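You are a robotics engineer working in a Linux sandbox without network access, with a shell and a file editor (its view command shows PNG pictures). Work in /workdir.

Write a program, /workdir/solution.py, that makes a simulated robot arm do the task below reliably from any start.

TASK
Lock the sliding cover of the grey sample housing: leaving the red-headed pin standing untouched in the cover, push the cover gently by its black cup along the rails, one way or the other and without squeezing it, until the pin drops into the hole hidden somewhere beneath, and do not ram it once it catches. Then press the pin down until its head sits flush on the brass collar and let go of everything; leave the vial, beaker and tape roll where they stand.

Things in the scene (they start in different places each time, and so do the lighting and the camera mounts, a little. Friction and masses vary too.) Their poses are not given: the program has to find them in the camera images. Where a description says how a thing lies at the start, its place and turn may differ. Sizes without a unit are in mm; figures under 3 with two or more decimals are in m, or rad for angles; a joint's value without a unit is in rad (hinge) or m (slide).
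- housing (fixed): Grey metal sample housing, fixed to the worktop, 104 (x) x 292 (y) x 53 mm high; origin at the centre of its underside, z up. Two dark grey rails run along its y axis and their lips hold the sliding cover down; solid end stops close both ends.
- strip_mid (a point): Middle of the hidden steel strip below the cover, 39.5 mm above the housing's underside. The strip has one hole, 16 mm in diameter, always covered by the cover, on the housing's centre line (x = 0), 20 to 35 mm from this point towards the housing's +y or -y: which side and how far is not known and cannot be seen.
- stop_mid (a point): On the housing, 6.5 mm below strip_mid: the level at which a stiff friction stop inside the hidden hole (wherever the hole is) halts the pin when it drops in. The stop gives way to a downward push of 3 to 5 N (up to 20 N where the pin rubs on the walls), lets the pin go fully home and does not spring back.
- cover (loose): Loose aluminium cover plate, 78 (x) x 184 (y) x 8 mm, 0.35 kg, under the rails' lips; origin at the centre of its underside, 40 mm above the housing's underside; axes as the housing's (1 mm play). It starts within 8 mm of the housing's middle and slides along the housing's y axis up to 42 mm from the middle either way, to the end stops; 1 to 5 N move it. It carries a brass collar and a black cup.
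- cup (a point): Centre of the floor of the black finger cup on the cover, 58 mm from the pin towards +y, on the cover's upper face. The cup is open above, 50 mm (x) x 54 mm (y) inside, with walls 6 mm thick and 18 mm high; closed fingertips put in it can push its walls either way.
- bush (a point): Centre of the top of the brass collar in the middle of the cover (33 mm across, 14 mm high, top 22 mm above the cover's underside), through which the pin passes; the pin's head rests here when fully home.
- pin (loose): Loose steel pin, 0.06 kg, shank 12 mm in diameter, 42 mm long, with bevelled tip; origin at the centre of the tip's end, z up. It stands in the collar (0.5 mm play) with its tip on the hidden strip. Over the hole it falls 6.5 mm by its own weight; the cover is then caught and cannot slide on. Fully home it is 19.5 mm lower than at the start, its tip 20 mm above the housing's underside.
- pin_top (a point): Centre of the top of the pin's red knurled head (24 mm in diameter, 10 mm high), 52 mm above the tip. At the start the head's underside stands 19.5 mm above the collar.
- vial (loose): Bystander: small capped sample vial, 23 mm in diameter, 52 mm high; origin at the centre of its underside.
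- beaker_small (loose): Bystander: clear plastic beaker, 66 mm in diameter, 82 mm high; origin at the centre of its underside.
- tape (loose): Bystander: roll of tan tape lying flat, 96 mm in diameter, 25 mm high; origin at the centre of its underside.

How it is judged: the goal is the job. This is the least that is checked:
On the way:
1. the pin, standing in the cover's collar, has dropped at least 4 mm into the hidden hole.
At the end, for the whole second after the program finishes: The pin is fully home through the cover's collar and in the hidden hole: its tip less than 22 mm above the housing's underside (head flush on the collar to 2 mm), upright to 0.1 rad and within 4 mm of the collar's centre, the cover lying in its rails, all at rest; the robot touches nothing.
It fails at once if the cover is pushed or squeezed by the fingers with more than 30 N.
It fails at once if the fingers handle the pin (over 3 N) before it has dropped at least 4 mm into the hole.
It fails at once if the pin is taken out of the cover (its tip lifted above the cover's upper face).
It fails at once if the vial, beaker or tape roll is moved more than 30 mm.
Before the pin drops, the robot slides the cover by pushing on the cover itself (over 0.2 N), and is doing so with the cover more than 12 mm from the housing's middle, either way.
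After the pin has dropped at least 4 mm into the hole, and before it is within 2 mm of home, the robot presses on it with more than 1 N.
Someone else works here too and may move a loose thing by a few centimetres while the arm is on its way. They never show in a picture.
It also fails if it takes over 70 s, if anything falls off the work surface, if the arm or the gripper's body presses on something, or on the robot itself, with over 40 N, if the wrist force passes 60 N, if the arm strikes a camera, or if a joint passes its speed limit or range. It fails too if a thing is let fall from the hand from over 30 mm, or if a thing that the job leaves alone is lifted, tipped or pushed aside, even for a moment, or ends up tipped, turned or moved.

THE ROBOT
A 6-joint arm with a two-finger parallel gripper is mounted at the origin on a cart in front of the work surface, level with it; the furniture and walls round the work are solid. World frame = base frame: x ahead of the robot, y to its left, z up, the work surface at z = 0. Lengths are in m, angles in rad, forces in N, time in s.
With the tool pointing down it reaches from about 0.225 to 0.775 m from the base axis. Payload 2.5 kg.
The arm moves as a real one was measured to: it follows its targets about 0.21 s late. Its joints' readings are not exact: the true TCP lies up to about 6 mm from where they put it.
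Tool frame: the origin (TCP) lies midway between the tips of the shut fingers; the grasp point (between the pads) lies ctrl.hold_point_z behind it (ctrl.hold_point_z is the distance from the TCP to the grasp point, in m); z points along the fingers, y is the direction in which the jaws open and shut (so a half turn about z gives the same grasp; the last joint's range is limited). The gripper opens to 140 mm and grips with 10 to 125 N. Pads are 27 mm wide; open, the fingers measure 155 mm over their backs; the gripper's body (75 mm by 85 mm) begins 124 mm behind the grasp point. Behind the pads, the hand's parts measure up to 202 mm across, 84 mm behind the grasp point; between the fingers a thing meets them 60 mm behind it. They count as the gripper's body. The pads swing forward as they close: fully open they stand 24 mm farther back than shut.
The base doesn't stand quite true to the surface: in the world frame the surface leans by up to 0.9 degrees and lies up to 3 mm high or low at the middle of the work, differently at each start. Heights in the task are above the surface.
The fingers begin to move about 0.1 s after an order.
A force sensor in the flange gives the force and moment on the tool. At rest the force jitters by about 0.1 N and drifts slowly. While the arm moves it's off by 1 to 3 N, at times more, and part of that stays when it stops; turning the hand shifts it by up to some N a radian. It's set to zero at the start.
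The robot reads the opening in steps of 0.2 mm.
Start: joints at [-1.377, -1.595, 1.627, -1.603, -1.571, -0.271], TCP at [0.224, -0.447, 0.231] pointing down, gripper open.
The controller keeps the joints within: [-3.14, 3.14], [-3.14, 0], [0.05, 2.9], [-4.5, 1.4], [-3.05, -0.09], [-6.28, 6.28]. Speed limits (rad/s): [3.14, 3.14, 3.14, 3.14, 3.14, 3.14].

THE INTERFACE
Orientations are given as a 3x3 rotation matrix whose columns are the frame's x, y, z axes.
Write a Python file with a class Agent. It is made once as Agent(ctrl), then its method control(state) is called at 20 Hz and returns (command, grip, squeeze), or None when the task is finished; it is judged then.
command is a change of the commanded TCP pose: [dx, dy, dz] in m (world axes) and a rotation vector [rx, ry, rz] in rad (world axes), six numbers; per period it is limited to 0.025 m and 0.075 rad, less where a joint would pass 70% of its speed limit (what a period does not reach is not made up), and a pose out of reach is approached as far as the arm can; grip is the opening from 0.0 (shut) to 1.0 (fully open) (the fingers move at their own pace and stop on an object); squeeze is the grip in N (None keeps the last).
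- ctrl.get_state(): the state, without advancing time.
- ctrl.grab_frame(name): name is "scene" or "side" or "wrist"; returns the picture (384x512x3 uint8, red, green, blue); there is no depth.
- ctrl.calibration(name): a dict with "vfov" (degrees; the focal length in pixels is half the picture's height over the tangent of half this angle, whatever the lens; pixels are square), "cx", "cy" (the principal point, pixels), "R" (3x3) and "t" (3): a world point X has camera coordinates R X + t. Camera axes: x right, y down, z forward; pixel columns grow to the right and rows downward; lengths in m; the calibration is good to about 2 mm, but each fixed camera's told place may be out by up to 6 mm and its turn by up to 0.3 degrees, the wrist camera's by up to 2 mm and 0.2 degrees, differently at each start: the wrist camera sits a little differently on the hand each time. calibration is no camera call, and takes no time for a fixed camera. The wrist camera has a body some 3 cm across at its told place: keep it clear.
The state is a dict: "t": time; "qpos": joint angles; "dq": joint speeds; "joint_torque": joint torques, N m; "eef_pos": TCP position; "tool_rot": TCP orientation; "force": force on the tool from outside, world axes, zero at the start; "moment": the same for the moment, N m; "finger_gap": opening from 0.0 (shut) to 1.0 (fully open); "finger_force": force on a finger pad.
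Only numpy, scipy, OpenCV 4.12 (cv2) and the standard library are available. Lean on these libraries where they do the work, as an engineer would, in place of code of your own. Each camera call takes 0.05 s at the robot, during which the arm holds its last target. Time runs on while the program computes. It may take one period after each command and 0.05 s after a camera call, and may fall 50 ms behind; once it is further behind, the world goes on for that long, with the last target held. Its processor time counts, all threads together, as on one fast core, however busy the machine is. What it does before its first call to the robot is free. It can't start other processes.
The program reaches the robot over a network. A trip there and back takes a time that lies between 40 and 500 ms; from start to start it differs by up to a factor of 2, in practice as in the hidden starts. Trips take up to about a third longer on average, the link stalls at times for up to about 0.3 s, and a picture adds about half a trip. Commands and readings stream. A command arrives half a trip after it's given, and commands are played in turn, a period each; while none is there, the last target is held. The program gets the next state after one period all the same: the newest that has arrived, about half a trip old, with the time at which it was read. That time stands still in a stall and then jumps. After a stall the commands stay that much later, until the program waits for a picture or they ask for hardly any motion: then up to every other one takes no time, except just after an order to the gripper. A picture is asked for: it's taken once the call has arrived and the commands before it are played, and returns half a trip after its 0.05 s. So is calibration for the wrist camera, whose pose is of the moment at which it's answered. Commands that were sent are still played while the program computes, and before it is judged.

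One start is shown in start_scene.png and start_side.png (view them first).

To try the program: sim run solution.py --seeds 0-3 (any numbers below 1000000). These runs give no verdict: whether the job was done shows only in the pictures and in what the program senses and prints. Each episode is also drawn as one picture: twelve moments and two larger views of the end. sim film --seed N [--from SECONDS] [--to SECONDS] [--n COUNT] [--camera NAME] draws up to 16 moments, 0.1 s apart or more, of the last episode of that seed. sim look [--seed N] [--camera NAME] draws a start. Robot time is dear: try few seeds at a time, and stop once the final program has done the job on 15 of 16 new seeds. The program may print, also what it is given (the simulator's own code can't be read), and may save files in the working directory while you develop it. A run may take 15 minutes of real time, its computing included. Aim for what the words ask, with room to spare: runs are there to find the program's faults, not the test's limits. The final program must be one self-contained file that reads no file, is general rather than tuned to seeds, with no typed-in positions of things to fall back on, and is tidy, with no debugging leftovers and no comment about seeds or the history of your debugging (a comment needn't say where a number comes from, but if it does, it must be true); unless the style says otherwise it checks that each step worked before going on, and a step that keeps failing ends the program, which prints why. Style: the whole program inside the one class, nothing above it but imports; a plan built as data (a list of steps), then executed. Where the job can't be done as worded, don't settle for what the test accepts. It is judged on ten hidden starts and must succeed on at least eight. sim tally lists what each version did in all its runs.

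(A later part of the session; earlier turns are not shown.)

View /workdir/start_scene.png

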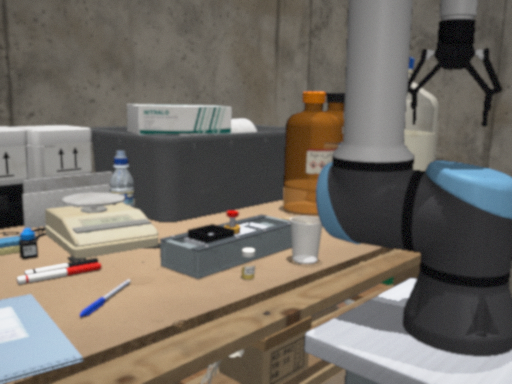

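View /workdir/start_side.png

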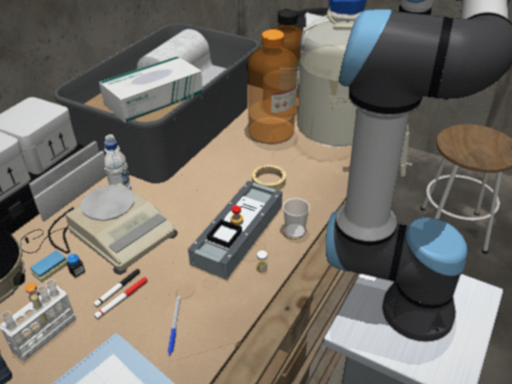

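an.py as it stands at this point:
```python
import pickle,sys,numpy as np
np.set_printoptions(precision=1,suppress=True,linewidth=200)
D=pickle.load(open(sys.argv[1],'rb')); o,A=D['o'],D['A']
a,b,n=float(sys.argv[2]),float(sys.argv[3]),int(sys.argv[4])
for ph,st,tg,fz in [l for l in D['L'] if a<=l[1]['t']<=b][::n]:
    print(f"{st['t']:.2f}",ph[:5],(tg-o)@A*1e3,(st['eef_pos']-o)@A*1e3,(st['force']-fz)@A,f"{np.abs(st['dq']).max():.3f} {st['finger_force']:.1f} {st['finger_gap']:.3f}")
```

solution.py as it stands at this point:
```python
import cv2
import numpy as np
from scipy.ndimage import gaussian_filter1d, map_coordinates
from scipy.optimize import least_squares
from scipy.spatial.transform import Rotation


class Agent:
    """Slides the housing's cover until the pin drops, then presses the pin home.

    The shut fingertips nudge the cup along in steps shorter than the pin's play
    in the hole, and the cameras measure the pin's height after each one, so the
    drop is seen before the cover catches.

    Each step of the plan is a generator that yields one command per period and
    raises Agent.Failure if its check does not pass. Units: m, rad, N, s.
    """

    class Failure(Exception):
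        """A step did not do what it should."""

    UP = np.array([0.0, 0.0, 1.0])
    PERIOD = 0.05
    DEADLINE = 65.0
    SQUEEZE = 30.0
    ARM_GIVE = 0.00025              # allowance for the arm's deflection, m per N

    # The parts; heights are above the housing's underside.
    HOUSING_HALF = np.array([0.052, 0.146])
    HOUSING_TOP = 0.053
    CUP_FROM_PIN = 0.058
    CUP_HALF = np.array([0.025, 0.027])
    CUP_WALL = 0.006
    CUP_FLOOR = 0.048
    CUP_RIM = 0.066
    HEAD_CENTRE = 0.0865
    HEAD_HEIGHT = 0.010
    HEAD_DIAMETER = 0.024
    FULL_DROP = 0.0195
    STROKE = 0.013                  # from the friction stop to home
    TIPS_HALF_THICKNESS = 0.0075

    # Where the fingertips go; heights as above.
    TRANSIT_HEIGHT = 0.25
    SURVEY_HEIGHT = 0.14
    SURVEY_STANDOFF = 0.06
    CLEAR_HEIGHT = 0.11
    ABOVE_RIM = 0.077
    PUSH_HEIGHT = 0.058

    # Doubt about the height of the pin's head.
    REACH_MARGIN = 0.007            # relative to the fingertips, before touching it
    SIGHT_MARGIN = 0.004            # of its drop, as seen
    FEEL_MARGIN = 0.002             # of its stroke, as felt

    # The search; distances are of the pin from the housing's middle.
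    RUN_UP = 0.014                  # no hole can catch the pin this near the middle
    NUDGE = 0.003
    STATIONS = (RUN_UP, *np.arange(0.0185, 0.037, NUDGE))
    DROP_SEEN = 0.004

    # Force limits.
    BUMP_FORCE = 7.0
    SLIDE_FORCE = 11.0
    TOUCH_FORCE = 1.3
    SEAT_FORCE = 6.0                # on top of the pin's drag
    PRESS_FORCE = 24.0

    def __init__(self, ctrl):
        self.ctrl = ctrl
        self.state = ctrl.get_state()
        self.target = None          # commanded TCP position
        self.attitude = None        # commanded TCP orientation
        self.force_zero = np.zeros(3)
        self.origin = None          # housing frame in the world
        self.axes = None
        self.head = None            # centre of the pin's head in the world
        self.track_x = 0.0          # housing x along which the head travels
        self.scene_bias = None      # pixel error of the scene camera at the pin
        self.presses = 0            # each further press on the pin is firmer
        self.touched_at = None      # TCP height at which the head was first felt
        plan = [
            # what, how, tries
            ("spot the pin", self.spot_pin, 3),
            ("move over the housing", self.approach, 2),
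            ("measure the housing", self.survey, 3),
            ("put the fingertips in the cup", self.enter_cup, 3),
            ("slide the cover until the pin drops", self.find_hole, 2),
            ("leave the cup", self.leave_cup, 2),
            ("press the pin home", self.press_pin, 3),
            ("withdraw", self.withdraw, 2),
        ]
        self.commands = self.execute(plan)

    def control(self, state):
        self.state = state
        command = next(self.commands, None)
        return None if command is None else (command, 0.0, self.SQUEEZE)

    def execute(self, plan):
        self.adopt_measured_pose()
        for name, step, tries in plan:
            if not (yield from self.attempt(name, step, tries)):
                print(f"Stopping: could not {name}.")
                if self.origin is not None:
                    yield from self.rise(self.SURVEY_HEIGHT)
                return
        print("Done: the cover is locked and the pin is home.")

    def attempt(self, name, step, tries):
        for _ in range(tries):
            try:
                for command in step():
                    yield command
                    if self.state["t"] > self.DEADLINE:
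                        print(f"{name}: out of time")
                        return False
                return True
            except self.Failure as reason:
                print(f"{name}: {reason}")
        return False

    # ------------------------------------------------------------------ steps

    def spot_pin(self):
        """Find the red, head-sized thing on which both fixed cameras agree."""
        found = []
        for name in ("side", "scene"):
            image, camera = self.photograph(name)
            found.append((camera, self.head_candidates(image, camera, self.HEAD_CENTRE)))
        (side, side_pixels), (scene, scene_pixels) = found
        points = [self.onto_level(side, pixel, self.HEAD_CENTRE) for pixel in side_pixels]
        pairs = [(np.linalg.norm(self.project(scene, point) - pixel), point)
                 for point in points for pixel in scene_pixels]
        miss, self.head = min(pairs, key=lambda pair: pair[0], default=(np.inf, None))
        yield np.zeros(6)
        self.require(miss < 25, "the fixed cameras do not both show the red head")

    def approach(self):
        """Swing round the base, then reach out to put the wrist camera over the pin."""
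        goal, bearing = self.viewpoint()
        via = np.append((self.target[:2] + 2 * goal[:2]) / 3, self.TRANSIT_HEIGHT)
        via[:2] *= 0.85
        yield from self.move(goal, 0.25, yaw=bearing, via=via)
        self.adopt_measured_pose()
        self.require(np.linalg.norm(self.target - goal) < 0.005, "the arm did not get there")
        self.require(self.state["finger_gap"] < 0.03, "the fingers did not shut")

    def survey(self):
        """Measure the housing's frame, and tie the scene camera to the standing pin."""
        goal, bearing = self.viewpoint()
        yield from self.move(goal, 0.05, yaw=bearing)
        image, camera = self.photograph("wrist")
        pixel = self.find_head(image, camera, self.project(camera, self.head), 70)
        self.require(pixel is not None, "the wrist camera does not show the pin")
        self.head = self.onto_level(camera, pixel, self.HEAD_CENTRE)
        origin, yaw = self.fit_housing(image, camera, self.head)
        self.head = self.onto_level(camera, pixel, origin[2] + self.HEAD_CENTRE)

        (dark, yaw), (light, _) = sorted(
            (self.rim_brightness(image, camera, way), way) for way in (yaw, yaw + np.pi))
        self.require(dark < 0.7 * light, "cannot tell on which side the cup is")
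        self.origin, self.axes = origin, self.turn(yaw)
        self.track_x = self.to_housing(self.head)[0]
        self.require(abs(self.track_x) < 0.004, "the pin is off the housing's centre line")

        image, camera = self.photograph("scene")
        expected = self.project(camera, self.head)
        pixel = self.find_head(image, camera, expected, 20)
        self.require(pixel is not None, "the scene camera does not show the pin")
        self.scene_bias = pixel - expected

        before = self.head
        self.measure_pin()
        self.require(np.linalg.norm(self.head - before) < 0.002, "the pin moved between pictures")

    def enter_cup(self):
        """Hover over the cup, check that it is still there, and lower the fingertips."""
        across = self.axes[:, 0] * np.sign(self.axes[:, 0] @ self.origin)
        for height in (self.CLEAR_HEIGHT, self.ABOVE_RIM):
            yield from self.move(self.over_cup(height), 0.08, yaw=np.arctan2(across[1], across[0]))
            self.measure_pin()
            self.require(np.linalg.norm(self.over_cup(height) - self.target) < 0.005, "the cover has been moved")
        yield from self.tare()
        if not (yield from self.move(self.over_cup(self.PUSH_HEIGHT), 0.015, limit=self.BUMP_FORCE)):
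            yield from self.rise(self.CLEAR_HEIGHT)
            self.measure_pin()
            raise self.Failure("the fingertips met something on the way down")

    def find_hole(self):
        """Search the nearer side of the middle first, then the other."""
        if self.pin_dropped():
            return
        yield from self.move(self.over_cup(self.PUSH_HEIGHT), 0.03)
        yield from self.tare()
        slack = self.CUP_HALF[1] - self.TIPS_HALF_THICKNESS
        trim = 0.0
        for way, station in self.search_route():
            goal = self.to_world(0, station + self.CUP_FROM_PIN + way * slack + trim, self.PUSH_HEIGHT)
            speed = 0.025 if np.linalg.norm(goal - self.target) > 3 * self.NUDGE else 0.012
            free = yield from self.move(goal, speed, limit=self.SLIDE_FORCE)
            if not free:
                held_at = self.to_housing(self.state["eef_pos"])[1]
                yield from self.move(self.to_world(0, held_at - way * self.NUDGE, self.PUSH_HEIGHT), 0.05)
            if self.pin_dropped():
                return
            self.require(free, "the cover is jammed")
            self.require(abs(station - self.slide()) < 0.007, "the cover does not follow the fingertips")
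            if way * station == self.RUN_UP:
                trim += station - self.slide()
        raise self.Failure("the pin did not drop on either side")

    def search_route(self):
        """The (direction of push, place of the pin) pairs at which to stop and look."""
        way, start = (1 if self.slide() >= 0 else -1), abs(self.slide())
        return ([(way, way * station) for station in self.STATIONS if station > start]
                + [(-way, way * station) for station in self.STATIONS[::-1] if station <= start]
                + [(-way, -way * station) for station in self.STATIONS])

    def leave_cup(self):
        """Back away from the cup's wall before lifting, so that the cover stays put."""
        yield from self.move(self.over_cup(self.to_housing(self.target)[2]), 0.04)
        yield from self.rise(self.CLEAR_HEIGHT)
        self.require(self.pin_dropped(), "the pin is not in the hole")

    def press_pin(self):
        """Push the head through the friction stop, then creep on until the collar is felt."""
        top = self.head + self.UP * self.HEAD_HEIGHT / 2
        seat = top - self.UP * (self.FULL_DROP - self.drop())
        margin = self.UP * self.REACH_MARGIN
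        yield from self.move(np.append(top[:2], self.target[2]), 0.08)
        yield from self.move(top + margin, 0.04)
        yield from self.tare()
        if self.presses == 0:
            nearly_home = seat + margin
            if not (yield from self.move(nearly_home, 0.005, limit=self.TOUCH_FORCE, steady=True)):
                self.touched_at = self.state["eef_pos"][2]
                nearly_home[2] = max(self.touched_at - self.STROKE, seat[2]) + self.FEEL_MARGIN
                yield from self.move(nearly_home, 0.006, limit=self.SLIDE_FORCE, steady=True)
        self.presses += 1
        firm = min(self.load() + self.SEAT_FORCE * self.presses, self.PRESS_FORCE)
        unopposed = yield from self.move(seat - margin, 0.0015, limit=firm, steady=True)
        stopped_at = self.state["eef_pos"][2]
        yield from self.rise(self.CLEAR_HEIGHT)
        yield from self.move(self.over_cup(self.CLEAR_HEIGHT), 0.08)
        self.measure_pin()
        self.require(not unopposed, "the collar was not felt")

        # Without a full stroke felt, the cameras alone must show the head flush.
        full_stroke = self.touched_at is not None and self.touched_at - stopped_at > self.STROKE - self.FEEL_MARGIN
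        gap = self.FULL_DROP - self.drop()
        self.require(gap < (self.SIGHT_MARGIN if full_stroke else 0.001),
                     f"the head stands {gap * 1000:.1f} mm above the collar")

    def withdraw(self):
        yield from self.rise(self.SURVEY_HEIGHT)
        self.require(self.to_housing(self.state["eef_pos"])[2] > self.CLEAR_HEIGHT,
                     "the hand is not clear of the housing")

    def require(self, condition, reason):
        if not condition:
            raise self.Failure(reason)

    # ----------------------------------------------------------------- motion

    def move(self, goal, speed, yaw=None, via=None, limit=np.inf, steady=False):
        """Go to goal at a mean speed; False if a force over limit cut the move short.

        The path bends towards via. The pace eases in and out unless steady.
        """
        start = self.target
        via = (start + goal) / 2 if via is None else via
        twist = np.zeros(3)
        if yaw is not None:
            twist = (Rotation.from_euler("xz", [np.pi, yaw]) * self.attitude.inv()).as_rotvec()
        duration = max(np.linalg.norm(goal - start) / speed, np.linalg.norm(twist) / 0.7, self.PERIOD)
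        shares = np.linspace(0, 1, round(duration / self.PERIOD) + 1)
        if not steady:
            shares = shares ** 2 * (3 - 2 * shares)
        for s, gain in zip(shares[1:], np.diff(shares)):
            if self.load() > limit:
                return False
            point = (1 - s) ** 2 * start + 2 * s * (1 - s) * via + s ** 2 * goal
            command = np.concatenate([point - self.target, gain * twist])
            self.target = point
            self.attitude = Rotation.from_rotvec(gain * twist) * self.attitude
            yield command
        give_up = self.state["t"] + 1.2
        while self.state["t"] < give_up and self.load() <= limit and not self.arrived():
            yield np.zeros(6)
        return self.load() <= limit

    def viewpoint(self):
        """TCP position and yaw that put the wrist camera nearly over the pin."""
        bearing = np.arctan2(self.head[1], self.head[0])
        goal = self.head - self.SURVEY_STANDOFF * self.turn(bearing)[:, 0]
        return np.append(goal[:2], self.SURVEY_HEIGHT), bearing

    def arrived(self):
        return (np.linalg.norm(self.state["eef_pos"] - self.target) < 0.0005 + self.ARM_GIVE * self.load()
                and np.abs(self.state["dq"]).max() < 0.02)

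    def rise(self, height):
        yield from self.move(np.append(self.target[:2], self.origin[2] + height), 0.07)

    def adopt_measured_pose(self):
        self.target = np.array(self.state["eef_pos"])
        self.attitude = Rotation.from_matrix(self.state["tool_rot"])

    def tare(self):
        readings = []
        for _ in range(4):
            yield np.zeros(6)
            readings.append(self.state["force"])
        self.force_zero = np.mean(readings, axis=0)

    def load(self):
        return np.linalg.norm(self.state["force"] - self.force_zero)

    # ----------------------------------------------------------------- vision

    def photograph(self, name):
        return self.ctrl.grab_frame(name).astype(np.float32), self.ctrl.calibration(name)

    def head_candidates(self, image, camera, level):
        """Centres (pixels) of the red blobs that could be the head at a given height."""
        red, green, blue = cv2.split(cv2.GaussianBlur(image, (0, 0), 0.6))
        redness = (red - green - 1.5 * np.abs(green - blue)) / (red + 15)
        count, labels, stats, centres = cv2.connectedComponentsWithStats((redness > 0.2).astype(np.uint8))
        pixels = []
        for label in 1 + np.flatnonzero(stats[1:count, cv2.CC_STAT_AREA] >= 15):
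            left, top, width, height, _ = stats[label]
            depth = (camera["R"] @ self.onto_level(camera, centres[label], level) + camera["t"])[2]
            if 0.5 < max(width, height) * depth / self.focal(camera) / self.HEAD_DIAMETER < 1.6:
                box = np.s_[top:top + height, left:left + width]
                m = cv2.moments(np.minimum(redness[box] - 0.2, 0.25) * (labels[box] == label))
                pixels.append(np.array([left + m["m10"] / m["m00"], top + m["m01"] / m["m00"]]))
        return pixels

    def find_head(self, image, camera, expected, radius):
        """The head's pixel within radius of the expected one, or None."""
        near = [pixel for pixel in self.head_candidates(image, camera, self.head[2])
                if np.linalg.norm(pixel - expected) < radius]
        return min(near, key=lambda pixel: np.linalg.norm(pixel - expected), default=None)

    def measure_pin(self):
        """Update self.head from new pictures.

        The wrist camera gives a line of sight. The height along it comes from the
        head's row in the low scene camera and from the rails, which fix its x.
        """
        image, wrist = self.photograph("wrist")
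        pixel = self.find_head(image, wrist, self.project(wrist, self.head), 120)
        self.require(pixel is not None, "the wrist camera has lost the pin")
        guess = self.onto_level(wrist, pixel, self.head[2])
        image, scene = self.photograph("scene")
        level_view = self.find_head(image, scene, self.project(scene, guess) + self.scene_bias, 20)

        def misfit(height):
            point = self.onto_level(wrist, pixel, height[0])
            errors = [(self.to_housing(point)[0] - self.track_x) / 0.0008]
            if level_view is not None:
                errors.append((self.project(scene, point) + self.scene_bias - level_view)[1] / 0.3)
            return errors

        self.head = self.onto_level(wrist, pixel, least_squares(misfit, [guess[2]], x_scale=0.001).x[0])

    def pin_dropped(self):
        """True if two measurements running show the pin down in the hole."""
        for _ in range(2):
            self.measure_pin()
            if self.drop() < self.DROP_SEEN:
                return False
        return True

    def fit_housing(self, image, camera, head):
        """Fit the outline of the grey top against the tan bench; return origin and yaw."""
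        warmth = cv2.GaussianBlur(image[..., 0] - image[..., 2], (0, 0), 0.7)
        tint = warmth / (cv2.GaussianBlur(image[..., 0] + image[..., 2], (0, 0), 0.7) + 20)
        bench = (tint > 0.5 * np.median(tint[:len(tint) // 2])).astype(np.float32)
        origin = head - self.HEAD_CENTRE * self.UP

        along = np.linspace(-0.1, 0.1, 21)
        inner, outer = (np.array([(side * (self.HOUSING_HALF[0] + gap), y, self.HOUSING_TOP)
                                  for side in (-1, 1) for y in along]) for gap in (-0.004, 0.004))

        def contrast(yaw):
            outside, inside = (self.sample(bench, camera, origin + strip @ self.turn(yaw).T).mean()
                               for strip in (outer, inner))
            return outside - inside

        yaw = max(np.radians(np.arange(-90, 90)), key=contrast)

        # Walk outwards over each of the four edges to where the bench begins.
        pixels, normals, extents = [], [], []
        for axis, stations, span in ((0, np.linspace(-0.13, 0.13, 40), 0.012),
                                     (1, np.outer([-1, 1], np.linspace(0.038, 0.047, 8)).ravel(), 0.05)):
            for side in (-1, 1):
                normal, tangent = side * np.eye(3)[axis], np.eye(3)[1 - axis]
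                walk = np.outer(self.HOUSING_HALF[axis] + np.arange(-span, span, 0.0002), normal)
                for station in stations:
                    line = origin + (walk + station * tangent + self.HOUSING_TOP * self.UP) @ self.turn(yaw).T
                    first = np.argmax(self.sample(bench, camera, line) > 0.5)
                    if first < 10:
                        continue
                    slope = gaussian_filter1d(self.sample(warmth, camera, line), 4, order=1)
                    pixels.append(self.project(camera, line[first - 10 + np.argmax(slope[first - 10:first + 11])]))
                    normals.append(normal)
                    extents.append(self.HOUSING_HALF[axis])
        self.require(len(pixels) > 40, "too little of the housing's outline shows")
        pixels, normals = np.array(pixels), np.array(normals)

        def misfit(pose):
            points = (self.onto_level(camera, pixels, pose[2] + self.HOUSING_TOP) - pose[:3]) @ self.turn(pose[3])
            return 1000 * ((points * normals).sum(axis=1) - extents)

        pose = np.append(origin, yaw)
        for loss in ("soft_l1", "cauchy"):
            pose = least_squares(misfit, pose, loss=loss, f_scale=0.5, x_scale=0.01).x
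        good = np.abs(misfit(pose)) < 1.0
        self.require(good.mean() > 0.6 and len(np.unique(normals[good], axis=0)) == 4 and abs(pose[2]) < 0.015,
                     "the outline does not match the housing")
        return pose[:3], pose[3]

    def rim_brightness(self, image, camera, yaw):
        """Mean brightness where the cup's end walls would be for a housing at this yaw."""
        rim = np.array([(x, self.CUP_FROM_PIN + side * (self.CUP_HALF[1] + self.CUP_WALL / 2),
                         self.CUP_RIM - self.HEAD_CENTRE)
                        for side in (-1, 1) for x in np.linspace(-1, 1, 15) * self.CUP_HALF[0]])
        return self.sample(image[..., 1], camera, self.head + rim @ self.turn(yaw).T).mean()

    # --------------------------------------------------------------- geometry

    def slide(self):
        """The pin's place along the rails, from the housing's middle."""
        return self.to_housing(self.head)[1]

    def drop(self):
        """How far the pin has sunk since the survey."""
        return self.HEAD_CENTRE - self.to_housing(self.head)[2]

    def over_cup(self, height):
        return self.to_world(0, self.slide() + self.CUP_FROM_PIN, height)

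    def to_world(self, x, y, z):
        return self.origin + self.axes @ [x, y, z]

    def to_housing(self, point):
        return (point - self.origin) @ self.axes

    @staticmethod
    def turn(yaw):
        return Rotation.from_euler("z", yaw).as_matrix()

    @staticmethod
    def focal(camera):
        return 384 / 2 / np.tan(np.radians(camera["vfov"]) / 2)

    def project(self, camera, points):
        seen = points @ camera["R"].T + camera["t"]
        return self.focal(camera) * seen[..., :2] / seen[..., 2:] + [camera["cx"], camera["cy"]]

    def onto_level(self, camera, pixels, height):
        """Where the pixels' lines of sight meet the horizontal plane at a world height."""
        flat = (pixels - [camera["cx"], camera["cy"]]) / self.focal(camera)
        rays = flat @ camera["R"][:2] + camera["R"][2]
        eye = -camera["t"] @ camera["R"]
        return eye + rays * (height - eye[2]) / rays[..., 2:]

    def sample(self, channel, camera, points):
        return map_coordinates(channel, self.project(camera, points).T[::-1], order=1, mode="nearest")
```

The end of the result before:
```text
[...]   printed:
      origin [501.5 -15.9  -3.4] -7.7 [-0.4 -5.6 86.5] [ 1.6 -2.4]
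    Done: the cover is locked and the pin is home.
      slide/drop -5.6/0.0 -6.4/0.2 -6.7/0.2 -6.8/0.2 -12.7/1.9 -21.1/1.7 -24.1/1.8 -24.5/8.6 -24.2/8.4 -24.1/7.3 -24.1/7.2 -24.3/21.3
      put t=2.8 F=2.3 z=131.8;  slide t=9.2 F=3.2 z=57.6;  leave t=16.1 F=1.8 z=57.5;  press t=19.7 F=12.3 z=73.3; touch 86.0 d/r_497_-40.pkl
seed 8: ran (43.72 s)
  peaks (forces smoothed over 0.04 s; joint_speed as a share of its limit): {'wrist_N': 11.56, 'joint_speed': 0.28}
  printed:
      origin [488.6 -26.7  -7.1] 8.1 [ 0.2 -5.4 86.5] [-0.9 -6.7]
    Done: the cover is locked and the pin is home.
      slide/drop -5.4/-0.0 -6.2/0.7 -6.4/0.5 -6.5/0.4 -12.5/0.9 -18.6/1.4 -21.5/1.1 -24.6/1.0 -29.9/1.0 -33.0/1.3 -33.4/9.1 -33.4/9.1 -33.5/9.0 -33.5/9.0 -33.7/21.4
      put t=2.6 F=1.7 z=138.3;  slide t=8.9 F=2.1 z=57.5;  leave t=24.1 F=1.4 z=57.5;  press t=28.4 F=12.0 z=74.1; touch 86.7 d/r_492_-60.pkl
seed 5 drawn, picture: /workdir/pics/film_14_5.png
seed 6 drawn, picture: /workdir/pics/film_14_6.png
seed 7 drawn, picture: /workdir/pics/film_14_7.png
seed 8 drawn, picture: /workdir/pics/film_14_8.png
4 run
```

```bash
cd /workdir; python3 an.py d/r_470_-36.pkl 30 53 4; python3 - <<'E'
import pickle,glob,numpy as np
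for f in glob.glob('d/r_*'):
    D=pickle.load(open(f,'rb')); t=np.array([l[1]['t'] for l in D['L']]); d=np.diff(t)
    print(f,np.round(d[d>0.2],2))
E
```

```text
30.12 slide [ 0.  91.6 58. ] [ 0.6 91.3 57.6] [ 0.  -1.5  0.1] 0.004 0.6 -0.000
30.32 slide [ 0.  94.9 58. ] [ 0.5 91.5 57.6] [ 0.2 -1.8  0.3] 0.009 0.6 -0.000
30.52 slide [ 0.  97.1 58. ] [ 0.6 93.4 57.6] [-0.3 -1.8  0.5] 0.030 0.6 -0.000
30.72 slide [ 0.  97.1 58. ] [ 0.6 96.1 57.6] [ 0.2 -1.5 -0.6] 0.023 0.6 -0.000
31.33 slide [-0.  99.8 58. ] [ 0.5 97.5 57.6] [ 0.1 -1.6  0.2] 0.003 0.6 -0.000
31.52 slide [ -0.  100.1  58. ] [ 0.6 98.7 57.6] [-0.6 -2.   0.4] 0.022 0.6 -0.000
32.09 slide [  0. 102.  58.] [  0.5 100.4  57.6] [ 0.1 -1.3  0.1] 0.004 0.6 -0.000
32.29 slide [  0.  103.1  58. ] [  0.6 101.2  57.6] [-0.2 -1.7  0.1] 0.021 0.6 -0.000
32.49 leave [  0.  102.5  58. ] [  0.5 102.9  57.6] [ 0.4 -1.1  0.3] 0.010 0.5 -0.000
33.38 leave [-0.  93.1 58. ] [  0.6 103.3  57.6] [ 0.3 -0.1 -0.3] 0.014 0.0 -0.000
33.58 leave [ 0.  83.7 58. ] [ 0.5 98.6 57.5] [-0.1  0.5  0. ] 0.094 0.0 -0.000
33.79 leave [-0.  83.2 58. ] [ 0.5 89.  57.5] [ 0.2  0.6 -0.2] 0.084 0.0 -0.000
33.99 leave [-0.  83.2 58. ] [ 0.5 84.6 57.5] [-0.   0.8 -0.2] 0.023 0.0 -0.000
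34.19 leave [-0.  83.2 58. ] [ 0.5 83.8 57.5] [ 0.4  0.7 -0.3] 0.003 0.0 -0.000
34.39 leave [-0.  83.2 58. ] [ 0.5 83.7 57.5] [ 0.5  0.8 -0.3] 0.003 0.0 -0.000
34.58 leave [-0.  83.2 58. ] [ 0.5 83.7 57.5] [ 0.7  0.9 -0.2] 0.004 0.0 -0.000
34.79 leave [-0.  83.2 58. ] [ 0.5 83.7 57.5] [ 0.5  0.5 -0.3] 0.003 0.0 -0.000
34.98 leave [-0.  83.2 60.5] [ 0.5 83.7 57.5] [ 0.8  0.6 -0.4] 0.003 0.0 -0.000
35.19 leave [ 0.  83.2 76.3] [ 0.4 83.7 58.2] [ 0.4  0.6 -0.5] 0.047 0.0 -0.000
35.39 leave [-0.  83.2 96.5] [ 0.4 83.7 66.7] [ 0.5  0.1 -1.5] 0.196 0.0 -0.000
35.59 leave [ -0.   83.2 109.3] [ 0.6 83.7 84. ] [ 0.6  0.1 -1.5] 0.263 0.0 -0.000
35.79 leave [ -0.   83.2 110. ] [  0.7  83.7 100.9] [ 0.1  0.3 -1.1] 0.174 0.0 -0.000
35.99 leave [ -0.   83.2 110. ] [  0.6  83.7 108. ] [-0.1  0.2 -1. ] 0.042 0.0 -0.000
36.19 leave [ -0.   83.2 110. ] [  0.5  83.7 109.3] [ 0.3  0.3 -0.7] 0.007 0.0 -0.000
36.38 leave [ -0.   83.2 110. ] [  0.5  83.7 109.5] [-0.  -0.  -0.8] 0.004 0.0 -0.000
36.40 leave [ -0.   83.2 110. ] [  0.5  83.7 109.5] [ 0.3  0.2 -1.2] 0.004 0.0 -0.000
36.78 leave [ -0.   83.2 110. ] [  0.5  83.7 109.5] [ 0.   0.3 -1. ] 0.004 0.0 -0.000
37.70 press [ -0.1  76.3 110. ] [  0.5  83.7 109.5] [ 0.3  0.1 -1. ] 0.003 0.0 -0.000
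37.90 press [ -0.3  54.3 110. ] [  0.5  80.8 109.5] [ 0.4  0.6 -0.9] 0.093 0.0 -0.000
38.10 press [ -0.6  32.2 110. ] [  0.4  65.9 109.5] [ 0.1  0.3 -0.3] 0.209 0.0 -0.000
38.30 press [ -0.7  25.4 110. ] [  0.2  45.  109.5] [0.1 0.4 0.1] 0.216 0.0 -0.000
38.50 press [ -0.7  25.4 110. ] [ -0.   30.3 109.5] [-0.2  0.3 -0.2] 0.084 0.0 -0.000
38.69 press [ -0.7  25.4 110. ] [ -0.1  26.7 109.5] [ 0.3  0.2 -0.2] 0.014 0.0 -0.000
38.90 press [ -0.7  25.4 110. ] [ -0.2  26.1 109.5] [ 0.2  0.4 -0.5] 0.003 0.0 -0.000
39.10 press [ -0.7  25.4 110. ] [ -0.2  26.  109.5] [ 0.1  0.8 -0.7] 0.003 0.0 -0.000
39.30 press [ -0.7  25.4 110. ] [ -0.2  26.  109.5] [ 0.1  0.5 -0.4] 0.002 0.0 -0.000
39.50 press [ -0.7  25.4 109.4] [ -0.2  26.  109.5] [ 0.3  0.5 -0.3] 0.003 0.0 -0.000
39.69 press [-0.7 25.4 99.3] [ -0.2  25.9 109.4] [ 0.2  0.3 -0.4] 0.018 0.0 -0.000
39.88 press [-0.7 25.4 91.7] [ -0.1  25.9 105.2] [0.3 0.6 0.2] 0.114 0.0 -0.000
40.09 press [-0.7 25.4 91.7] [-0.2 25.9 95.8] [ 0.3  0.4 -0.3] 0.098 0.0 -0.000
40.30 press [-0.7 25.4 91.7] [-0.2 26.  91.9] [-0.2  0.2  0.2] 0.021 0.0 -0.000
40.49 press [-0.7 25.4 91.7] [-0.2 26.  91.4] [0.1 0.  0.4] 0.005 0.0 -0.000
40.69 press [-0.7 25.4 91.7] [-0.2 25.9 91.3] [0.  0.  0.2] 0.004 0.0 -0.000
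40.89 press [-0.7 25.4 91.7] [-0.2 26.  91.2] [ 0.2  0.7 -0.1] 0.003 0.0 -0.000
41.10 press [-0.7 25.4 91.7] [-0.2 26.  91.2] [ 0.   0.3 -0.2] 0.003 0.0 -0.000
41.30 press [-0.7 25.4 91.7] [-0.2 26.  91.2] [-0.3  0.4 -0.1] 0.005 0.0 -0.000
41.50 press [-0.7 25.4 91. ] [-0.2 26.  91.3] [-0.1 -0.1  0.2] 0.002 0.0 -0.000
41.69 press [-0.7 25.4 90. ] [-0.2 26.  91. ] [0.1 0.  0.5] 0.005 0.0 -0.000
41.89 press [-0.7 25.4 89. ] [-0.2 26.  90.2] [ 0.1 -0.4  0.1] 0.012 0.0 -0.000
42.09 press [-0.7 25.4 88. ] [-0.2 26.  89.2] [-0.  -0.  -0.2] 0.011 0.0 -0.000
42.29 press [-0.7 25.4 87. ] [-0.2 26.  88.2] [ 0.  -0.2 -0.3] 0.015 0.0 -0.000
42.50 press [-0.7 25.4 86. ] [-0.2 26.  87.2] [ 0.2 -0.3  0. ] 0.012 0.0 -0.000
42.70 press [-0.7 25.4 85. ] [-0.2 26.  86.2] [ 0.9 -0.1 -0. ] 0.013 0.0 -0.000
42.90 press [-0.7 25.4 83.8] [-0.1 25.9 85.3] [ 0.1 -0.3  2.5] 0.014 1.1 0.000
43.10 press [-0.7 25.4 82.6] [-0.1 25.9 84.3] [-0.1 -0.4  2.9] 0.014 1.2 0.000
43.30 press [-0.7 25.4 81.4] [-0.1 25.9 83.1] [ 0.  -0.1  2.5] 0.016 1.2 0.000
43.49 press [-0.7 25.4 80.2] [-0.1 25.9 81.9] [ 0.1 -0.4  2.7] 0.020 1.2 0.000
43.59 press [-0.7 25.4 79. ] [-0.1 25.9 81.3] [-0.   0.1  2.2] 0.017 1.2 0.000
43.89 press [-0.7 25.4 77.8] [-0.1 25.9 79.8] [-0.2  0.2  2.5] 0.007 1.1 0.000
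44.10 press [-0.7 25.4 76.6] [-0.1 25.9 78.9] [-0.  -0.   2.4] 0.014 1.2 0.000
44.30 press [-0.7 25.4 75.4] [-0.1 25.9 77.7] [-0.1  0.3  1.9] 0.017 1.2 0.000
44.50 press [-0.7 25.4 74.8] [-0.1 25.9 76.5] [-0.2  0.3  2.2] 0.017 1.2 0.000
44.68 press [-0.7 25.4 74.7] [-0.1 25.9 75.4] [-0.1 -0.2  2.2] 0.015 1.2 0.000
44.90 press [-0.7 25.4 74.4] [-0.1 25.9 74.6] [-0.2 -0.   2.5] 0.007 1.1 0.000
45.10 press [-0.7 25.4 74.1] [-0.1 25.9 74.2] [-0.   0.1  2.3] 0.006 1.1 0.000
45.29 press [-0.7 25.4 73.8] [-0.1 25.9 73.9] [ 0.1 -0.   2. ] 0.006 1.1 0.000
45.50 press [-0.7 25.4 73.5] [-0.1 25.9 73.6] [ 0.2 -0.1  2.4] 0.004 1.1 0.000
45.70 press [-0.7 25.4 73.2] [-0.1 25.9 73.3] [-0.6  0.   3.1] 0.003 1.4 0.000
45.88 press [-0.7 25.4 72.9] [-0.  25.9 73.2] [-2.   0.7  7.4] 0.002 3.8 0.000
46.08 press [-0.7 25.4 84. ] [ 0.  25.9 73.2] [-3.6  0.9 12. ] 0.006 6.0 0.000
46.28 press [ -0.7  25.4 103.2] [-0.3 26.  76. ] [ 0.2 -0.8 -0.8] 0.131 0.0 0.000
46.48 press [ -0.7  25.4 110. ] [-0.1 25.9 90.3] [ 0.4 -0.8 -0. ] 0.238 0.0 0.000
46.70 press [ -0.7  25.4 110. ] [  0.   25.9 105.2] [-0.   0.  -0.2] 0.105 0.0 0.000
46.88 press [ -0.7  25.4 110. ] [ -0.1  25.9 108.7] [ 0.1 -0.4 -1. ] 0.025 0.0 0.000
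47.09 press [ -0.7  25.4 110. ] [ -0.2  26.  109.4] [ 0.4 -0.2 -1.1] 0.005 0.0 0.000
47.30 press [ -0.7  25.4 110. ] [ -0.2  26.  109.5] [ 0.3 -0.1 -1.3] 0.002 0.0 0.000
47.49 press [ -0.7  25.4 110. ] [ -0.2  26.  109.5] [ 0.4 -0.4 -1.2] 0.005 0.0 0.000
47.69 press [ -0.7  26.2 110. ] [ -0.2  26.  109.5] [ 0.3 -0.3 -1.1] 0.003 0.0 0.000
47.89 press [ -0.5  40.4 110. ] [ -0.2  26.1 109.5] [ 0.5 -0.7 -0.9] 0.010 0.0 0.000
47.93 press [ -0.2  63.  110. ] [ -0.2  26.5 109.5] [ 0.5 -0.7 -1. ] 0.031 0.0 0.000
48.29 press [ -0.   80.6 110. ] [  0.   39.5 109.5] [-0.2 -0.8 -0.2] 0.061 0.0 0.000
48.50 press [ -0.   83.4 110. ] [  0.2  53.2 109.5] [-0.3 -0.7  0.3] 0.204 0.0 0.000
48.69 press [ -0.   83.4 110. ] [  0.5  71.2 109.5] [-0.4 -0.2 -0.3] 0.176 0.0 0.000
48.90 press [ -0.   83.4 110. ] [  0.5  81.6 109.5] [ 0.5 -0.6 -0.6] 0.047 0.0 0.000
49.46 withd [ -0.   83.4 113.8] [  0.5  83.9 109.5] [ 0.3 -0.6 -0.6] 0.003 0.0 0.000
49.65 withd [ -0.   83.4 132.2] [  0.4  84.  110.5] [ 0.1 -0.4 -1. ] 0.056 0.0 0.000
49.86 withd [ -0.   83.4 140. ] [  0.5  83.9 121.5] [ 1.5  0.2 -0.8] 0.208 0.0 0.000
50.06 withd [ -0.   83.4 140. ] [  0.7  83.9 134.9] [ 0.6  0.2 -0.6] 0.109 0.0 0.000
50.26 withd [ -0.   83.4 140. ] [  0.5  84.  138.8] [ 0.1 -0.1 -0.9] 0.020 0.0 0.000
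50.44 withd [ -0.   83.4 140. ] [  0.5  83.9 139.4] [ 0.7 -0.2 -0.8] 0.005 0.0 0.000
50.66 withd [ -0.   83.4 140. ] [  0.5  84.  139.5] [ 0.6  0.1 -0.6] 0.005 0.0 0.000
50.85 withd [ -0.   83.4 140. ] [  0.5  84.  139.5] [ 0.7 -0.  -0.7] 0.004 0.0 0.000
51.05 withd [ -0.   83.4 140. ] [  0.5  84.  139.5] [ 0.8  0.1 -0.6] 0.004 0.0 0.000
d/r_492_-60.pkl [0.28 0.27 0.75 0.38 0.38 0.35 0.27 0.43 0.34 0.34 0.39 0.54 0.35 0.63
 0.65 0.35 0.21]
d/r_470_-36.pkl [0.31 0.25 0.78 0.42 0.41 0.41 0.43 0.25 0.4  0.54 0.42 0.6  0.38 0.42
 0.37 0.4  0.45 0.41 0.74 0.24 0.77 0.27 0.43]
d/r_497_-40.pkl [0.3  0.72 0.4  0.4  0.37 0.28 0.38 0.38 0.42 0.73 0.76 0.39]
d/r_486_-31.pkl [0.51 0.74 0.43 0.38 0.47 0.42 0.41 0.42 0.42 0.38 0.43 0.42 0.41 0.44
 0.41 0.88 0.76 0.28 0.38]
```

```bash
cd /workdir; python3 - <<'E'
s=open('solution.py').read()
def rep(a,b):
    global s
    assert s.count(a)==1,a
    s=s.replace(a,b)
rep('''        self.adopt_measured_pose()
        self.require(np.linalg.norm(self.target - goal) < 0.005,''','''        self.require(np.linalg.norm(self.state["eef_pos"] - goal) < 0.002,''')
rep('''        self.adopt_measured_pose()
        for name''','''        for name''')
rep('''        goal, bearing = self.viewpoint()
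        via =''','''        self.target = np.array(self.state["eef_pos"])
        self.attitude = Rotation.from_matrix(self.state["tool_rot"])
        goal, bearing = self.viewpoint()
        via =''')
rep('''    def adopt_measured_pose(self):
        self.target = np.array(self.state["eef_pos"])
        self.attitude = Rotation.from_matrix(self.state["tool_rot"])

''','')
rep("< 0.0005 + self.ARM","< 0.0008 + self.ARM")
rep("0.00025              #","0.0002               #")
rep("DROP_SEEN = 0.004\n","DROP_SEEN = 0.004\n    LEVEL_DRIFT = 0.002             # most that a standing pin's measured drop may wander\n")
rep('''            if self.drop() < self.DROP_SEEN:
''','''            if self.drop() - self.standing < self.DROP_SEEN:
                self.standing = np.clip((self.standing + self.drop()) / 2, -self.LEVEL_DRIFT, self.LEVEL_DRIFT)
''')
rep('''        self.presses = 0 ''','''        self.standing = 0.0         # running measured drop of the pin while it stands
        self.presses = 0 ''')
rep('''        self.require(self.pin_dropped(), "the pin is not in the hole")''','''        self.measure_pin()
        self.require(self.drop() > self.DROP_SEEN, "the pin is not in the hole")''')
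rep("DEADLINE = 65.0","DEADLINE = 66.0")
open('solution.py','w').write(s)
w=open('wrap.txt').read().replace("s.target.copy()","s.target")
open('wrap.txt','w').write(w)
E
rm d/r_*; cat solution.py wrap.txt > dev.py; sim run dev.py --seeds 10-13; cat solution.py | sed -n 1,270p
```

```text
seed 10: ran (28.09 s)
  peaks (forces smoothed over 0.04 s; joint_speed as a share of its limit): {'wrist_N': 9.94, 'joint_speed': 0.29}
  printed:
      origin [535.9 -62.8  -6.6] -10.0 [ 0.7  0.5 86.5] [ 1.  -4.5]
    Done: the cover is locked and the pin is home.
      slide/drop 0.5/0.0 -0.4/-0.2 -0.5/-0.1 -0.6/-0.1 -11.7/0.1 -18.6/0.4 -21.8/0.4 -27.1/0.6 -28.3/6.4 -28.3/6.8 -28.1/6.7 -27.4/18.0
      put t=2.7 F=1.3 z=129.1;  slide t=8.2 F=2.2 z=58.0;  leave t=13.9 F=1.7 z=91.4;  press t=16.6 F=10.1 z=74.7; touch 87.4 d/r_532_-90.pkl
seed 11: ran (34.98 s)
  peaks (forces smoothed over 0.04 s; joint_speed as a share of its limit): {'wrist_N': 10.64, 'joint_speed': 0.28}
  printed:
      origin [ 532.5 -122.8   -9.2] -13.6 [-0.3  3.  86.5] [-0.2 -3.1]
    Done: the cover is locked and the pin is home.
      slide/drop 3.0/-0.0 2.7/-0.0 2.5/-0.2 2.5/-0.2 12.5/-0.0 18.6/-0.2 21.6/-0.2 24.6/-0.2 27.7/-0.1 30.6/-0.1 33.5/0.0 36.5/0.2 -12.3/-0.2 -19.0/6.0 -18.6/6.0 -19.0/6.0 -18.9/18.8
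      put t=2.5 F=1.7 z=127.2;  slide t=7.8 F=2.6 z=58.1;  leave t=20.5 F=1.8 z=58.0;  press t=23.1 F=11.4 z=74.4; touch 87.1 d/r_528_-141.pkl
seed 12: ran (26.26 s)
  peaks (forces smoothed over 0.04 s; joint_speed as a share of its limit): {'wrist_N': 12.05, 'joint_speed': 0.31}
  printed:
      origin [474.3  11.7  -4.3] -9.4 [-0.4 -5.9 86.5] [ 1.2 -3.8]
    Done: the cover is locked and the pin is home.
      slide/drop -5.9/0.0 -6.8/0.0 -7.1/0.0 -7.2/0.1 -12.9/1.0 -20.9/1.1 -21.6/7.9 -21.4/7.9 -21.2/7.2 -20.8/18.5
      put t=2.7 F=1.7 z=124.4;  slide t=8.2 F=2.6 z=58.0;  leave t=11.8 F=1.8 z=58.0;  press t=14.4 F=12.1 z=72.8; touch 85.4 d/r_471_-9.pkl
seed 13: ran (38.09 s)
  peaks (forces smoothed over 0.04 s; joint_speed as a share of its limit): {'wrist_N': 11.24, 'joint_speed': 0.29}
  printed:
      origin [488.3 -64.6  -5.2] -6.9 [ 0.5 -6.7 86.6] [ 1.4 -4.8]
    Done: the cover is locked and the pin is home.
      slide/drop -6.7/-0.1 -7.4/-0.2 -7.8/-0.2 -7.7/-0.3 -14.2/0.8 -18.5/0.9 -21.5/0.7 -24.4/0.7 -27.5/0.9 -30.6/1.0 -33.5/1.0 -36.5/0.8 12.4/-0.4 18.5/-0.5 21.5/-0.6 27.2/-0.5 30.1/-0.3 31.7/6.4 30.9/6.5 31.1/6.8 31.5/20.0
      put t=2.4 F=1.6 z=135.4;  slide t=7.8 F=2.1 z=58.0;  leave t=23.4 F=2.2 z=81.3;  press t=26.2 F=11.5 z=72.9; touch 85.6 d/r_492_-33.pkl
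seed 10 drawn, picture: /workdir/pics/film_18_10.png
seed 11 drawn, picture: /workdir/pics/film_18_11.png
seed 12 drawn, picture: /workdir/pics/film_18_12.png
seed 13 drawn, picture: /workdir/pics/film_18_13.png
4 run
import cv2
import numpy as np
from scipy.ndimage import gaussian_filter1d, map_coordinates
from scipy.optimize import least_squares
from scipy.spatial.transform import Rotation


class Agent:
    """Slides the housing's cover until the pin drops, then presses the pin home.

    The shut fingertips nudge the cup along in steps shorter than the pin's play
    in the hole, and the cameras measure the pin's height after each one, so the
    drop is seen before the cover catches.

    Each step of the plan is a generator that yields one command per period and
    raises Agent.Failure if its check does not pass. Units: m, rad, N, s.
    """

    class Failure(Exception):
        """A step did not do what it should."""

    UP = np.array([0.0, 0.0, 1.0])
    PERIOD = 0.05
    DEADLINE = 66.0
    SQUEEZE = 30.0
    ARM_GIVE = 0.0002               # allowance for the arm's deflection, m per N

    # The parts; heights are above the housing's underside.
    HOUSING_HALF = np.array([0.052, 0.146])
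    HOUSING_TOP = 0.053
    CUP_FROM_PIN = 0.058
    CUP_HALF = np.array([0.025, 0.027])
    CUP_WALL = 0.006
    CUP_FLOOR = 0.048
    CUP_RIM = 0.066
    HEAD_CENTRE = 0.0865
    HEAD_HEIGHT = 0.010
    HEAD_DIAMETER = 0.024
    FULL_DROP = 0.0195
    STROKE = 0.013                  # from the friction stop to home
    TIPS_HALF_THICKNESS = 0.0075

    # Where the fingertips go; heights as above.
    TRANSIT_HEIGHT = 0.25
    SURVEY_HEIGHT = 0.14
    SURVEY_STANDOFF = 0.06
    CLEAR_HEIGHT = 0.11
    ABOVE_RIM = 0.077
    PUSH_HEIGHT = 0.058

    # Doubt about the height of the pin's head.
    REACH_MARGIN = 0.007            # relative to the fingertips, before touching it
    SIGHT_MARGIN = 0.004            # of its drop, as seen
    FEEL_MARGIN = 0.002             # of its stroke, as felt

    # The search; distances are of the pin from the housing's middle.
    RUN_UP = 0.014                  # no hole can catch the pin this near the middle
    NUDGE = 0.003
    STATIONS = (RUN_UP, *np.arange(0.0185, 0.037, NUDGE))
    DROP_SEEN = 0.004
    LEVEL_DRIFT = 0.002             # most that a standing pin's measured drop may wander

    # Force limits.
    BUMP_FORCE = 7.0
    SLIDE_FORCE = 11.0
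    TOUCH_FORCE = 1.3
    SEAT_FORCE = 6.0                # on top of the pin's drag
    PRESS_FORCE = 24.0

    def __init__(self, ctrl):
        self.ctrl = ctrl
        self.state = ctrl.get_state()
        self.target = None          # commanded TCP position
        self.attitude = None        # commanded TCP orientation
        self.force_zero = np.zeros(3)
        self.origin = None          # housing frame in the world
        self.axes = None
        self.head = None            # centre of the pin's head in the world
        self.track_x = 0.0          # housing x along which the head travels
        self.scene_bias = None      # pixel error of the scene camera at the pin
        self.standing = 0.0         # running measured drop of the pin while it stands
        self.presses = 0            # each further press on the pin is firmer
        self.touched_at = None      # TCP height at which the head was first felt
        plan = [
            # what, how, tries
            ("spot the pin", self.spot_pin, 3),
            ("move over the housing", self.approach, 2),
            ("measure the housing", self.survey, 3),
            ("put the fingertips in the cup", self.enter_cup, 3),
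            ("slide the cover until the pin drops", self.find_hole, 2),
            ("leave the cup", self.leave_cup, 2),
            ("press the pin home", self.press_pin, 3),
            ("withdraw", self.withdraw, 2),
        ]
        self.commands = self.execute(plan)

    def control(self, state):
        self.state = state
        command = next(self.commands, None)
        return None if command is None else (command, 0.0, self.SQUEEZE)

    def execute(self, plan):
        for name, step, tries in plan:
            if not (yield from self.attempt(name, step, tries)):
                print(f"Stopping: could not {name}.")
                if self.origin is not None:
                    yield from self.rise(self.SURVEY_HEIGHT)
                return
        print("Done: the cover is locked and the pin is home.")

    def attempt(self, name, step, tries):
        for _ in range(tries):
            try:
                for command in step():
                    yield command
                    if self.state["t"] > self.DEADLINE:
                        print(f"{name}: out of time")
                        return False
                return True
            except self.Failure as reason:
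                print(f"{name}: {reason}")
        return False

    # ------------------------------------------------------------------ steps

    def spot_pin(self):
        """Find the red, head-sized thing on which both fixed cameras agree."""
        found = []
        for name in ("side", "scene"):
            image, camera = self.photograph(name)
            found.append((camera, self.head_candidates(image, camera, self.HEAD_CENTRE)))
        (side, side_pixels), (scene, scene_pixels) = found
        points = [self.onto_level(side, pixel, self.HEAD_CENTRE) for pixel in side_pixels]
        pairs = [(np.linalg.norm(self.project(scene, point) - pixel), point)
                 for point in points for pixel in scene_pixels]
        miss, self.head = min(pairs, key=lambda pair: pair[0], default=(np.inf, None))
        yield np.zeros(6)
        self.require(miss < 25, "the fixed cameras do not both show the red head")

    def approach(self):
        """Swing round the base, then reach out to put the wrist camera over the pin."""
        self.target = np.array(self.state["eef_pos"])
        self.attitude = Rotation.from_matrix(self.state["tool_rot"])
        goal, bearing = self.viewpoint()
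        via = np.append((self.target[:2] + 2 * goal[:2]) / 3, self.TRANSIT_HEIGHT)
        via[:2] *= 0.85
        yield from self.move(goal, 0.25, yaw=bearing, via=via)
        self.require(np.linalg.norm(self.state["eef_pos"] - goal) < 0.002, "the arm did not get there")
        self.require(self.state["finger_gap"] < 0.03, "the fingers did not shut")

    def survey(self):
        """Measure the housing's frame, and tie the scene camera to the standing pin."""
        goal, bearing = self.viewpoint()
        yield from self.move(goal, 0.05, yaw=bearing)
        image, camera = self.photograph("wrist")
        pixel = self.find_head(image, camera, self.project(camera, self.head), 70)
        self.require(pixel is not None, "the wrist camera does not show the pin")
        self.head = self.onto_level(camera, pixel, self.HEAD_CENTRE)
        origin, yaw = self.fit_housing(image, camera, self.head)
        self.head = self.onto_level(camera, pixel, origin[2] + self.HEAD_CENTRE)

        (dark, yaw), (light, _) = sorted(
            (self.rim_brightness(image, camera, way), way) for way in (yaw, yaw + np.pi))
        self.require(dark < 0.7 * light, "cannot tell on which side the cup is")
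        self.origin, self.axes = origin, self.turn(yaw)
        self.track_x = self.to_housing(self.head)[0]
        self.require(abs(self.track_x) < 0.004, "the pin is off the housing's centre line")

        image, camera = self.photograph("scene")
        expected = self.project(camera, self.head)
        pixel = self.find_head(image, camera, expected, 20)
        self.require(pixel is not None, "the scene camera does not show the pin")
        self.scene_bias = pixel - expected

        before = self.head
        self.measure_pin()
        self.require(np.linalg.norm(self.head - before) < 0.002, "the pin moved between pictures")

    def enter_cup(self):
        """Hover over the cup, check that it is still there, and lower the fingertips."""
        across = self.axes[:, 0] * np.sign(self.axes[:, 0] @ self.origin)
        for height in (self.CLEAR_HEIGHT, self.ABOVE_RIM):
            yield from self.move(self.over_cup(height), 0.08, yaw=np.arctan2(across[1], across[0]))
            self.measure_pin()
            self.require(np.linalg.norm(self.over_cup(height) - self.target) < 0.005, "the cover has been moved")
        yield from self.tare()
        if not (yield from self.move(self.over_cup(self.PUSH_HEIGHT), 0.015, limit=self.BUMP_FORCE)):
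            yield from self.rise(self.CLEAR_HEIGHT)
            self.measure_pin()
            raise self.Failure("the fingertips met something on the way down")

    def find_hole(self):
        """Search the nearer side of the middle first, then the other."""
        if self.pin_dropped():
            return
        yield from self.move(self.over_cup(self.PUSH_HEIGHT), 0.03)
        yield from self.tare()
        slack = self.CUP_HALF[1] - self.TIPS_HALF_THICKNESS
        trim = 0.0
        for way, station in self.search_route():
            goal = self.to_world(0, station + self.CUP_FROM_PIN + way * slack + trim, self.PUSH_HEIGHT)
            speed = 0.025 if np.linalg.norm(goal - self.target) > 3 * self.NUDGE else 0.012
            free = yield from self.move(goal, speed, limit=self.SLIDE_FORCE)
            if not free:
                held_at = self.to_housing(self.state["eef_pos"])[1]
                yield from self.move(self.to_world(0, held_at - way * self.NUDGE, self.PUSH_HEIGHT), 0.05)
            if self.pin_dropped():
                return
            self.require(free, "the cover is jammed")
            self.require(abs(station - self.slide()) < 0.007, "the cover does not follow the fingertips")
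            if way * station == self.RUN_UP:
                trim += station - self.slide()
        raise self.Failure("the pin did not drop on either side")

    def search_route(self):
        """The (direction of push, place of the pin) pairs at which to stop and look."""
        way, start = (1 if self.slide() >= 0 else -1), abs(self.slide())
        return ([(way, way * station) for station in self.STATIONS if station > start]
                + [(-way, way * station) for station in self.STATIONS[::-1] if station <= start]
                + [(-way, -way * station) for station in self.STATIONS])

    def leave_cup(self):
        """Back away from the cup's wall before lifting, so that the cover stays put."""
        yield from self.move(self.over_cup(self.to_housing(self.target)[2]), 0.04)
        yield from self.rise(self.CLEAR_HEIGHT)
        self.measure_pin()
        self.require(self.drop() > self.DROP_SEEN, "the pin is not in the hole")

    def press_pin(self):
        """Push the head through the friction stop, then creep on until the collar is felt."""
        top = self.head + self.UP * self.HEAD_HEIGHT / 2
        seat = top - self.UP * (self.FULL_DROP - self.drop())
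        margin = self.UP * self.REACH_MARGIN
        yield from self.move(np.append(top[:2], self.target[2]), 0.08)
        yield from self.move(top + margin, 0.04)
        yield from self.tare()
        if self.presses == 0:
            nearly_home = seat + margin
            if not (yield from self.move(nearly_home, 0.005, limit=self.TOUCH_FORCE, steady=True)):
                self.touched_at = self.state["eef_pos"][2]
                nearly_home[2] = max(self.touched_at - self.STROKE, seat[2]) + self.FEEL_MARGIN
                yield from self.move(nearly_home, 0.006, limit=self.SLIDE_FORCE, steady=True)
        self.presses += 1
        firm = min(self.load() + self.SEAT_FORCE * self.presses, self.PRESS_FORCE)
        unopposed = yield from self.move(seat - margin, 0.0015, limit=firm, steady=True)
        stopped_at = self.state["eef_pos"][2]
        yield from self.rise(self.CLEAR_HEIGHT)
        yield from self.move(self.over_cup(self.CLEAR_HEIGHT), 0.08)
        self.measure_pin()
        self.require(not unopposed, "the collar was not felt")

        # Without a full stroke felt, the cameras alone must show the head flush.
        full_stroke = self.touched_at is not None and self.touched_at - stopped_at > self.STROKE - self.FEEL_MARGIN
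        gap = self.FULL_DROP - self.drop()
        self.require(gap < (self.SIGHT_MARGIN if full_stroke else 0.001),
                     f"the head stands {gap * 1000:.1f} mm above the collar")

    def withdraw(self):
        yield from self.rise(self.SURVEY_HEIGHT)
        self.require(self.to_housing(self.state["eef_pos"])[2] > self.CLEAR_HEIGHT,
                     "the hand is not clear of the housing")

    def require(self, condition, reason):
        if not condition:
            raise self.Failure(reason)

    # ----------------------------------------------------------------- motion

    def move(self, goal, speed, yaw=None, via=None, limit=np.inf, steady=False):
        """Go to goal at a mean speed; False if a force over limit cut the move short.
```

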